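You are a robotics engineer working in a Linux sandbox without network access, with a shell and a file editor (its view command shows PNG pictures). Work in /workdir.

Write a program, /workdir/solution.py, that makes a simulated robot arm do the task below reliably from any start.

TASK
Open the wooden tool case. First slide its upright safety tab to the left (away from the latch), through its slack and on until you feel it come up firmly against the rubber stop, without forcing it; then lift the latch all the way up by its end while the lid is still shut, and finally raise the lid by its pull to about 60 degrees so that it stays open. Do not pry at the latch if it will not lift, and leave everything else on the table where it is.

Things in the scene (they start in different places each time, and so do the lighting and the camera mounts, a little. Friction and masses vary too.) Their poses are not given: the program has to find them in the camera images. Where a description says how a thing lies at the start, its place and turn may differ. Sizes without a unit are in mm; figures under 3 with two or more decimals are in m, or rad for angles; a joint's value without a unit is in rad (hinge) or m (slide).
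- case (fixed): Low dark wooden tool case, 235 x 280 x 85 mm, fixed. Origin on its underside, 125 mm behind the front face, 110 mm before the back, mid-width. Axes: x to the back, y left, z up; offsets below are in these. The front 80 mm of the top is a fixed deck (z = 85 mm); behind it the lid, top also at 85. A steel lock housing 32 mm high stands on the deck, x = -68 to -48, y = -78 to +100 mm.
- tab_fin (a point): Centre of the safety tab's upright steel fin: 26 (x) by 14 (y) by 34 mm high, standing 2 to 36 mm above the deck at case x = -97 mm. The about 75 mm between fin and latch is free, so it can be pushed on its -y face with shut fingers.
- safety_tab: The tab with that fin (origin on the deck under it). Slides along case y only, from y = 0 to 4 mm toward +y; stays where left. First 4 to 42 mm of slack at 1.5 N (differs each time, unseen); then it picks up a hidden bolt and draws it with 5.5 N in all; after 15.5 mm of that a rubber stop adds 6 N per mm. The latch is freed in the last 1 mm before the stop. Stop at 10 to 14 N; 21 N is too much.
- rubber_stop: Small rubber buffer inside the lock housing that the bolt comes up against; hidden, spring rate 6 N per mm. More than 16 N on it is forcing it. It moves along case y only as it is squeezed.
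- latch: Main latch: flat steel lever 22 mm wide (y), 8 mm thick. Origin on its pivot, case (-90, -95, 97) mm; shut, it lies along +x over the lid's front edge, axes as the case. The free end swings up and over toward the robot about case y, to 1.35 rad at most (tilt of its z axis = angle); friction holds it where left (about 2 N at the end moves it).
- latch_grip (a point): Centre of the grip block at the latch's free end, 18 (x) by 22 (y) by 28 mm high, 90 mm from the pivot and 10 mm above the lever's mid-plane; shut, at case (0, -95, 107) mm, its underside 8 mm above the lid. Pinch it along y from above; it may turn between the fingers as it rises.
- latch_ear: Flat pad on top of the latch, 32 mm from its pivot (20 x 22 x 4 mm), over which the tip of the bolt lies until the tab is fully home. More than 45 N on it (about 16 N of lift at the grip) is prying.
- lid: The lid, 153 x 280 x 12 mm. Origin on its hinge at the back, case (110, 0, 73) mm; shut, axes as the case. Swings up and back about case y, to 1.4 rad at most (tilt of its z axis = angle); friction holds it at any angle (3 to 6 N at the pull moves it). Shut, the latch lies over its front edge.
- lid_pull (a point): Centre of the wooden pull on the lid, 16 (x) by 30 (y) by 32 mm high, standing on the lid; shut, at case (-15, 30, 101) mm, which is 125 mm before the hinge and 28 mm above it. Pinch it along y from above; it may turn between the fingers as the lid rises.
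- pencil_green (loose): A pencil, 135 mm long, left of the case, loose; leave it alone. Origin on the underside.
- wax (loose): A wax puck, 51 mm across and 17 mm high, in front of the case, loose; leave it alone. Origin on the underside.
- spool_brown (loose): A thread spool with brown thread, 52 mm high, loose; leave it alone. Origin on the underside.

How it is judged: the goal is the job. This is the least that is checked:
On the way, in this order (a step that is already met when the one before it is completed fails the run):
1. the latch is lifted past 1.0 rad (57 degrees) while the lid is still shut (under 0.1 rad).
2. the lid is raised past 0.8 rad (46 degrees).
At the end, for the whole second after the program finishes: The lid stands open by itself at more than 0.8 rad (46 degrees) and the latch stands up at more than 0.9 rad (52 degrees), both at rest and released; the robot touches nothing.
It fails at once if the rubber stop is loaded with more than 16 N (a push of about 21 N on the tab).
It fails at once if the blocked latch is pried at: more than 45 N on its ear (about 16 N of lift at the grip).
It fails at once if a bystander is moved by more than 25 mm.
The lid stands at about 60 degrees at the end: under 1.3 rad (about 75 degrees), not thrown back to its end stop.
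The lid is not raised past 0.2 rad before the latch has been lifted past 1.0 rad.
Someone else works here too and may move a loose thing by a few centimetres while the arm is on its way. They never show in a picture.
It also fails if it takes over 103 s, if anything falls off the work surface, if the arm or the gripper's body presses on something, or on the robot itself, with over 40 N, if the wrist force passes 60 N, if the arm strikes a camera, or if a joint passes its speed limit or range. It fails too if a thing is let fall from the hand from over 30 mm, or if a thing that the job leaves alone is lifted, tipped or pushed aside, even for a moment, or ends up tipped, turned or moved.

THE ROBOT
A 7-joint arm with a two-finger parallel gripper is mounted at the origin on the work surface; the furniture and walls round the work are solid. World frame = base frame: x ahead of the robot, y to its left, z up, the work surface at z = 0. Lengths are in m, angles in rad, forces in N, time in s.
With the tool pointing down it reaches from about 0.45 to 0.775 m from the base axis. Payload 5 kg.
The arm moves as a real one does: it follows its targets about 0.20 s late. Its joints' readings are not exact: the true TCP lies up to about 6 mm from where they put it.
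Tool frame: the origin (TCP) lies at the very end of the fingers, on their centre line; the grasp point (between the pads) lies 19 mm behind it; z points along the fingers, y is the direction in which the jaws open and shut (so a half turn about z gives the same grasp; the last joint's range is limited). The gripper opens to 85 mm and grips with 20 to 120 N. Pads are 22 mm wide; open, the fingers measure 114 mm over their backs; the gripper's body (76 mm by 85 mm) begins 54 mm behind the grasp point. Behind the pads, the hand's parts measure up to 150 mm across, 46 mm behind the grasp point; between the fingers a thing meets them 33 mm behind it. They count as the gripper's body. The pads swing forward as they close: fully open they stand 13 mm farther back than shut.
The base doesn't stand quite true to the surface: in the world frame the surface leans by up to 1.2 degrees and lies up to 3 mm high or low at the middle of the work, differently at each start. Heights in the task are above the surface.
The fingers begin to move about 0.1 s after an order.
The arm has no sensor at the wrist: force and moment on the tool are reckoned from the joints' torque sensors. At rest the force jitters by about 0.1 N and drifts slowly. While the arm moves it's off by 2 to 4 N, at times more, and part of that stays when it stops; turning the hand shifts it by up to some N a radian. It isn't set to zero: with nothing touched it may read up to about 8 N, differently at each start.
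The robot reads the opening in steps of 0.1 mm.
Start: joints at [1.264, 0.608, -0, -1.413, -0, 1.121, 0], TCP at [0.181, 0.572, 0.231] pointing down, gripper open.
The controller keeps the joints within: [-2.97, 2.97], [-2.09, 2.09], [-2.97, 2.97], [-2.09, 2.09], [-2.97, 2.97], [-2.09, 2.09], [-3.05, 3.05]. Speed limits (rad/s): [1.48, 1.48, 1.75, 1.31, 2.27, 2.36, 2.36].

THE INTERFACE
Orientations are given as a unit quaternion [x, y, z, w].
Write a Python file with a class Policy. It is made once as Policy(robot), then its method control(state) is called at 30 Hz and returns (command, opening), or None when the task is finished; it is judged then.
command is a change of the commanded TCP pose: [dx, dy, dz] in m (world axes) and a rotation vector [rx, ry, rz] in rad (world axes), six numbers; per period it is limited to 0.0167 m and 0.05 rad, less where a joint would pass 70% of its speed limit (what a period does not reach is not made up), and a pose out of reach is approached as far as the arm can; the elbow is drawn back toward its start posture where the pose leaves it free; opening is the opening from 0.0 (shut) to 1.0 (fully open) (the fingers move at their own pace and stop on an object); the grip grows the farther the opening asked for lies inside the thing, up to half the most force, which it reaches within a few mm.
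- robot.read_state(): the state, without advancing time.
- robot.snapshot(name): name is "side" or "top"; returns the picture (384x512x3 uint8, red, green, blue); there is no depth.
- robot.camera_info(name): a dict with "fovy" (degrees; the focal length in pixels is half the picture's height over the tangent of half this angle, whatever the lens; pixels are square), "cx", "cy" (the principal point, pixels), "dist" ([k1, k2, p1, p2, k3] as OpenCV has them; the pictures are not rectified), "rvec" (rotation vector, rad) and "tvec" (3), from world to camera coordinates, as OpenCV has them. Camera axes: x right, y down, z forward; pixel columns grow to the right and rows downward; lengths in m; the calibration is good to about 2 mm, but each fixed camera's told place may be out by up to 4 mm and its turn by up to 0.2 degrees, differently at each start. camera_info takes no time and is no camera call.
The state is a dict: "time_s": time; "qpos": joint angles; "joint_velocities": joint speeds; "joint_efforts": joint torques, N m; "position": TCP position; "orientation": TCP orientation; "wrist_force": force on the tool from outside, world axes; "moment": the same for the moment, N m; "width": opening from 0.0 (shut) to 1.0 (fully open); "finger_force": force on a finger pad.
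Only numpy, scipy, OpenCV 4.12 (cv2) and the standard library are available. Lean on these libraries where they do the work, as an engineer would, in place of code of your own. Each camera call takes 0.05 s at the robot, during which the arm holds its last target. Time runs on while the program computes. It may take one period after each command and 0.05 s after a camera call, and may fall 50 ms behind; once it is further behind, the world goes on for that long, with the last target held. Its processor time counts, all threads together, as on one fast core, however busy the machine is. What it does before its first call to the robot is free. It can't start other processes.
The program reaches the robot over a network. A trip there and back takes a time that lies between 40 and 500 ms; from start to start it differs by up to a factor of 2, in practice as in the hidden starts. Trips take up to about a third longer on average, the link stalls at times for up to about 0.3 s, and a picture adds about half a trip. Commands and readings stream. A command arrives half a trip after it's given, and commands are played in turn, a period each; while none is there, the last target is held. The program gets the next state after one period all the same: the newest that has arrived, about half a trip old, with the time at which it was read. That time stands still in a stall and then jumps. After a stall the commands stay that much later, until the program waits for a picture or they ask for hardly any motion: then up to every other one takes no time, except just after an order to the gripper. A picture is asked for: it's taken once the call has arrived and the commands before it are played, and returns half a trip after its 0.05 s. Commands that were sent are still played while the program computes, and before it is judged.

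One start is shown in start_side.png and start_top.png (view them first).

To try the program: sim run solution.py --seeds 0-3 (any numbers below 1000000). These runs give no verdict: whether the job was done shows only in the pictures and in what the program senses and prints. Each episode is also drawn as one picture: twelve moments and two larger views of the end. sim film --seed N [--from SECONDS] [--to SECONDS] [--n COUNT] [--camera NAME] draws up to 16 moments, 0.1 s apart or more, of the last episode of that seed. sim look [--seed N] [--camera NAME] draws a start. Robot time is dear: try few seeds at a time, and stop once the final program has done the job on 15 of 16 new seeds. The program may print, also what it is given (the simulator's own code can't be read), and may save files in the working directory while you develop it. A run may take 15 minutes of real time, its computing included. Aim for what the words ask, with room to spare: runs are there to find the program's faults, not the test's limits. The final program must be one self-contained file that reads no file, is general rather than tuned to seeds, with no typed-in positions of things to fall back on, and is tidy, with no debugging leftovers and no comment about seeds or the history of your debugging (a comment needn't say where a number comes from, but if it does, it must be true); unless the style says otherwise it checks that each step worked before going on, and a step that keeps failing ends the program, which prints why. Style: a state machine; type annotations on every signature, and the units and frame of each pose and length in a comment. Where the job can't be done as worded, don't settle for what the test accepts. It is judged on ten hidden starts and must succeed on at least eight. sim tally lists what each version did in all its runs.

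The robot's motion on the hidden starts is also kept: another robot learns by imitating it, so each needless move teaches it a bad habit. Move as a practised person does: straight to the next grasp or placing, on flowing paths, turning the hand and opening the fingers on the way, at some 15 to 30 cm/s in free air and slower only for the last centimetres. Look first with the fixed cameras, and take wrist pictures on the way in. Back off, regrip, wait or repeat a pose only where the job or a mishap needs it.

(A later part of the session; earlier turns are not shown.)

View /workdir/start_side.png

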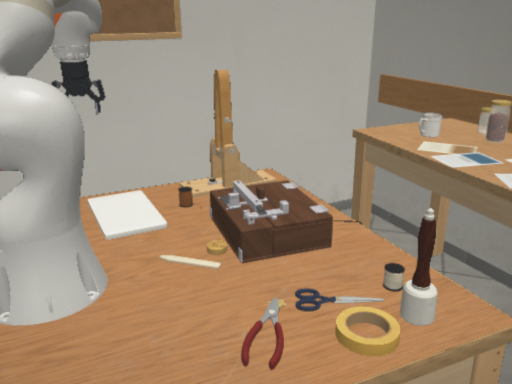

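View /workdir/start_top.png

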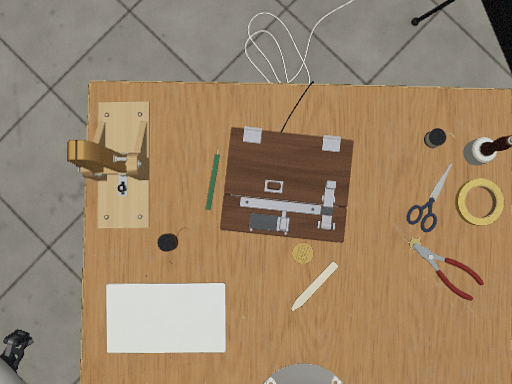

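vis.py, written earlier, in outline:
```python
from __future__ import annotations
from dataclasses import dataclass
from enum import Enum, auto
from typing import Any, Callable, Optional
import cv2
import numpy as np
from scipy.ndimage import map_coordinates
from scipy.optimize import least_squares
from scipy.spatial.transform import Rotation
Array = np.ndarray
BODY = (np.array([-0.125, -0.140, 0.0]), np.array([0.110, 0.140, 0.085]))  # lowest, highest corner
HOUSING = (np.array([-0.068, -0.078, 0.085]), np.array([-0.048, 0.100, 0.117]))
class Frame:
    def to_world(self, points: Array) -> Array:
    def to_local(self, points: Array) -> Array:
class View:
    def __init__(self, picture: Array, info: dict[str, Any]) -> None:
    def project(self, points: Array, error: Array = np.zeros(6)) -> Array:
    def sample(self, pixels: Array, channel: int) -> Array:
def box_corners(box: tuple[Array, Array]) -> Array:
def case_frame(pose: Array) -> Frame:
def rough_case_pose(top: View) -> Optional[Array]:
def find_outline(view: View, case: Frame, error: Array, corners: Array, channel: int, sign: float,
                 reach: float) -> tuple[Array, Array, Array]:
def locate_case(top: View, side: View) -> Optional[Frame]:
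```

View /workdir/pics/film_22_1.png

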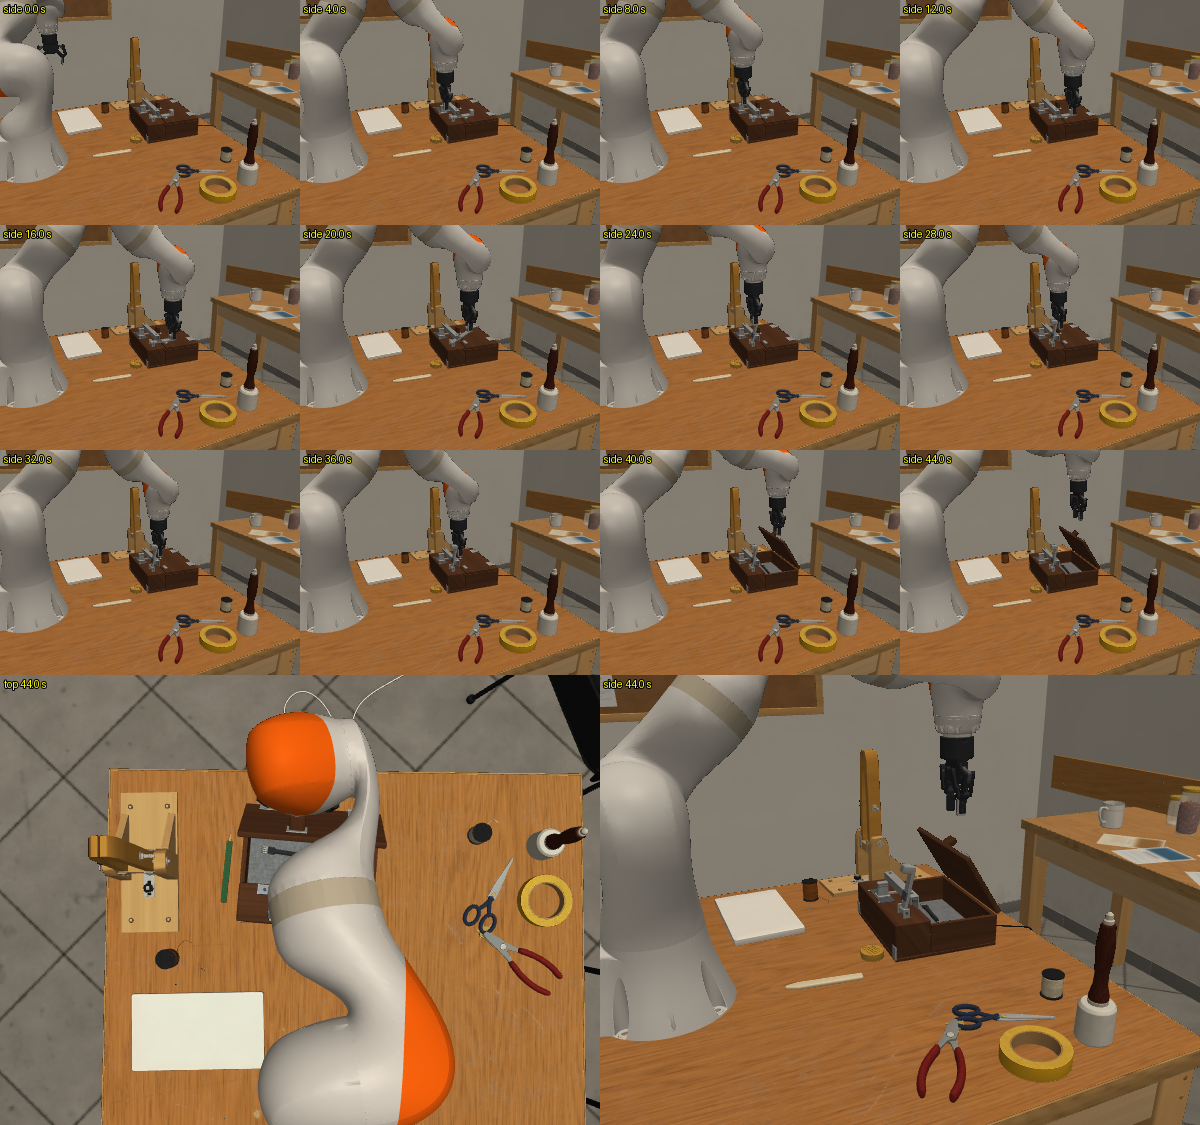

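```bash
cd /workdir; cat > t2.py <<'E'
from vis import *
import glob,pickle
for f in sorted(glob.glob('data/*.pkl')):
    d=pickle.load(open(f,'rb'));t,s=View(*d['top']),View(*d['side'])
    c=locate_case(t,s);e=DBG['x'][6:12]
    x,y=np.meshgrid(np.linspace(-.106,-.088,7),np.arange(.006,.026,.0002))
    p=t.sample(t.project(c.to_world(np.c_[x.ravel(),y.ravel(),0*x.ravel()+.09]),e),2).reshape(x.shape).mean(1)
    fall=p[:-14]-p[14:]
    print(f,round((y[7+fall.argmax(),0]-.014)*1e3,1),p[::10].round())
E
python3 t2.py
```

```text
data/p1036196.pkl -0.6 [116. 147. 191. 195. 136. 107. 113. 114. 114. 114.]
data/p1076852.pkl 3.0 [193. 193. 193. 185. 186. 174. 115. 103. 105. 105.]
data/p1127810.pkl -0.8 [141. 143. 182. 180. 119. 108. 111. 111. 111. 111.]
data/p1129384.pkl 1.2 [163. 131. 170. 204. 195.  99.  89.  93.  94.  94.]
data/p1180570.pkl 2.2 [161.  70. 153. 181. 195. 144.  87.  92.  94.  93.]
data/p1185189.pkl -1.6 [115. 183. 195. 162. 102. 105. 107. 107. 107. 107.]
data/p1197302.pkl 0.4 [167. 133. 172. 183. 155.  96.  94.  94.  95.  95.]
data/p1201808.pkl 2.2 [172. 101. 133. 183. 185. 143.  92.  93.  95.  95.]
data/p1207274.pkl -0.8 [165. 137. 190. 188. 104.  92.  95.  95.  94.  95.]
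data/p1211830.pkl 0.2 [102. 124. 177. 199. 163. 105. 104. 105. 107. 107.]
data/p1260360.pkl -0.4 [175. 173. 192. 186. 138. 105. 106. 106. 107. 108.]
data/p1268857.pkl -0.6 [127. 147. 183. 179. 110.  86.  91.  91.  91.  91.]
data/p1281636.pkl 2.4 [192. 186. 160. 169. 191. 161.  93. 101. 102. 102.]
data/p900345.pkl 1.0 [154. 127. 199. 194. 156. 103.  91.  94.  95.  94.]
data/p903377.pkl -0.2 [177. 158. 178. 184. 127.  89.  93.  93.  93.  93.]
data/p925158.pkl 1.4 [167. 145. 150. 175. 168. 111.  91.  94.  94.  94.]
```

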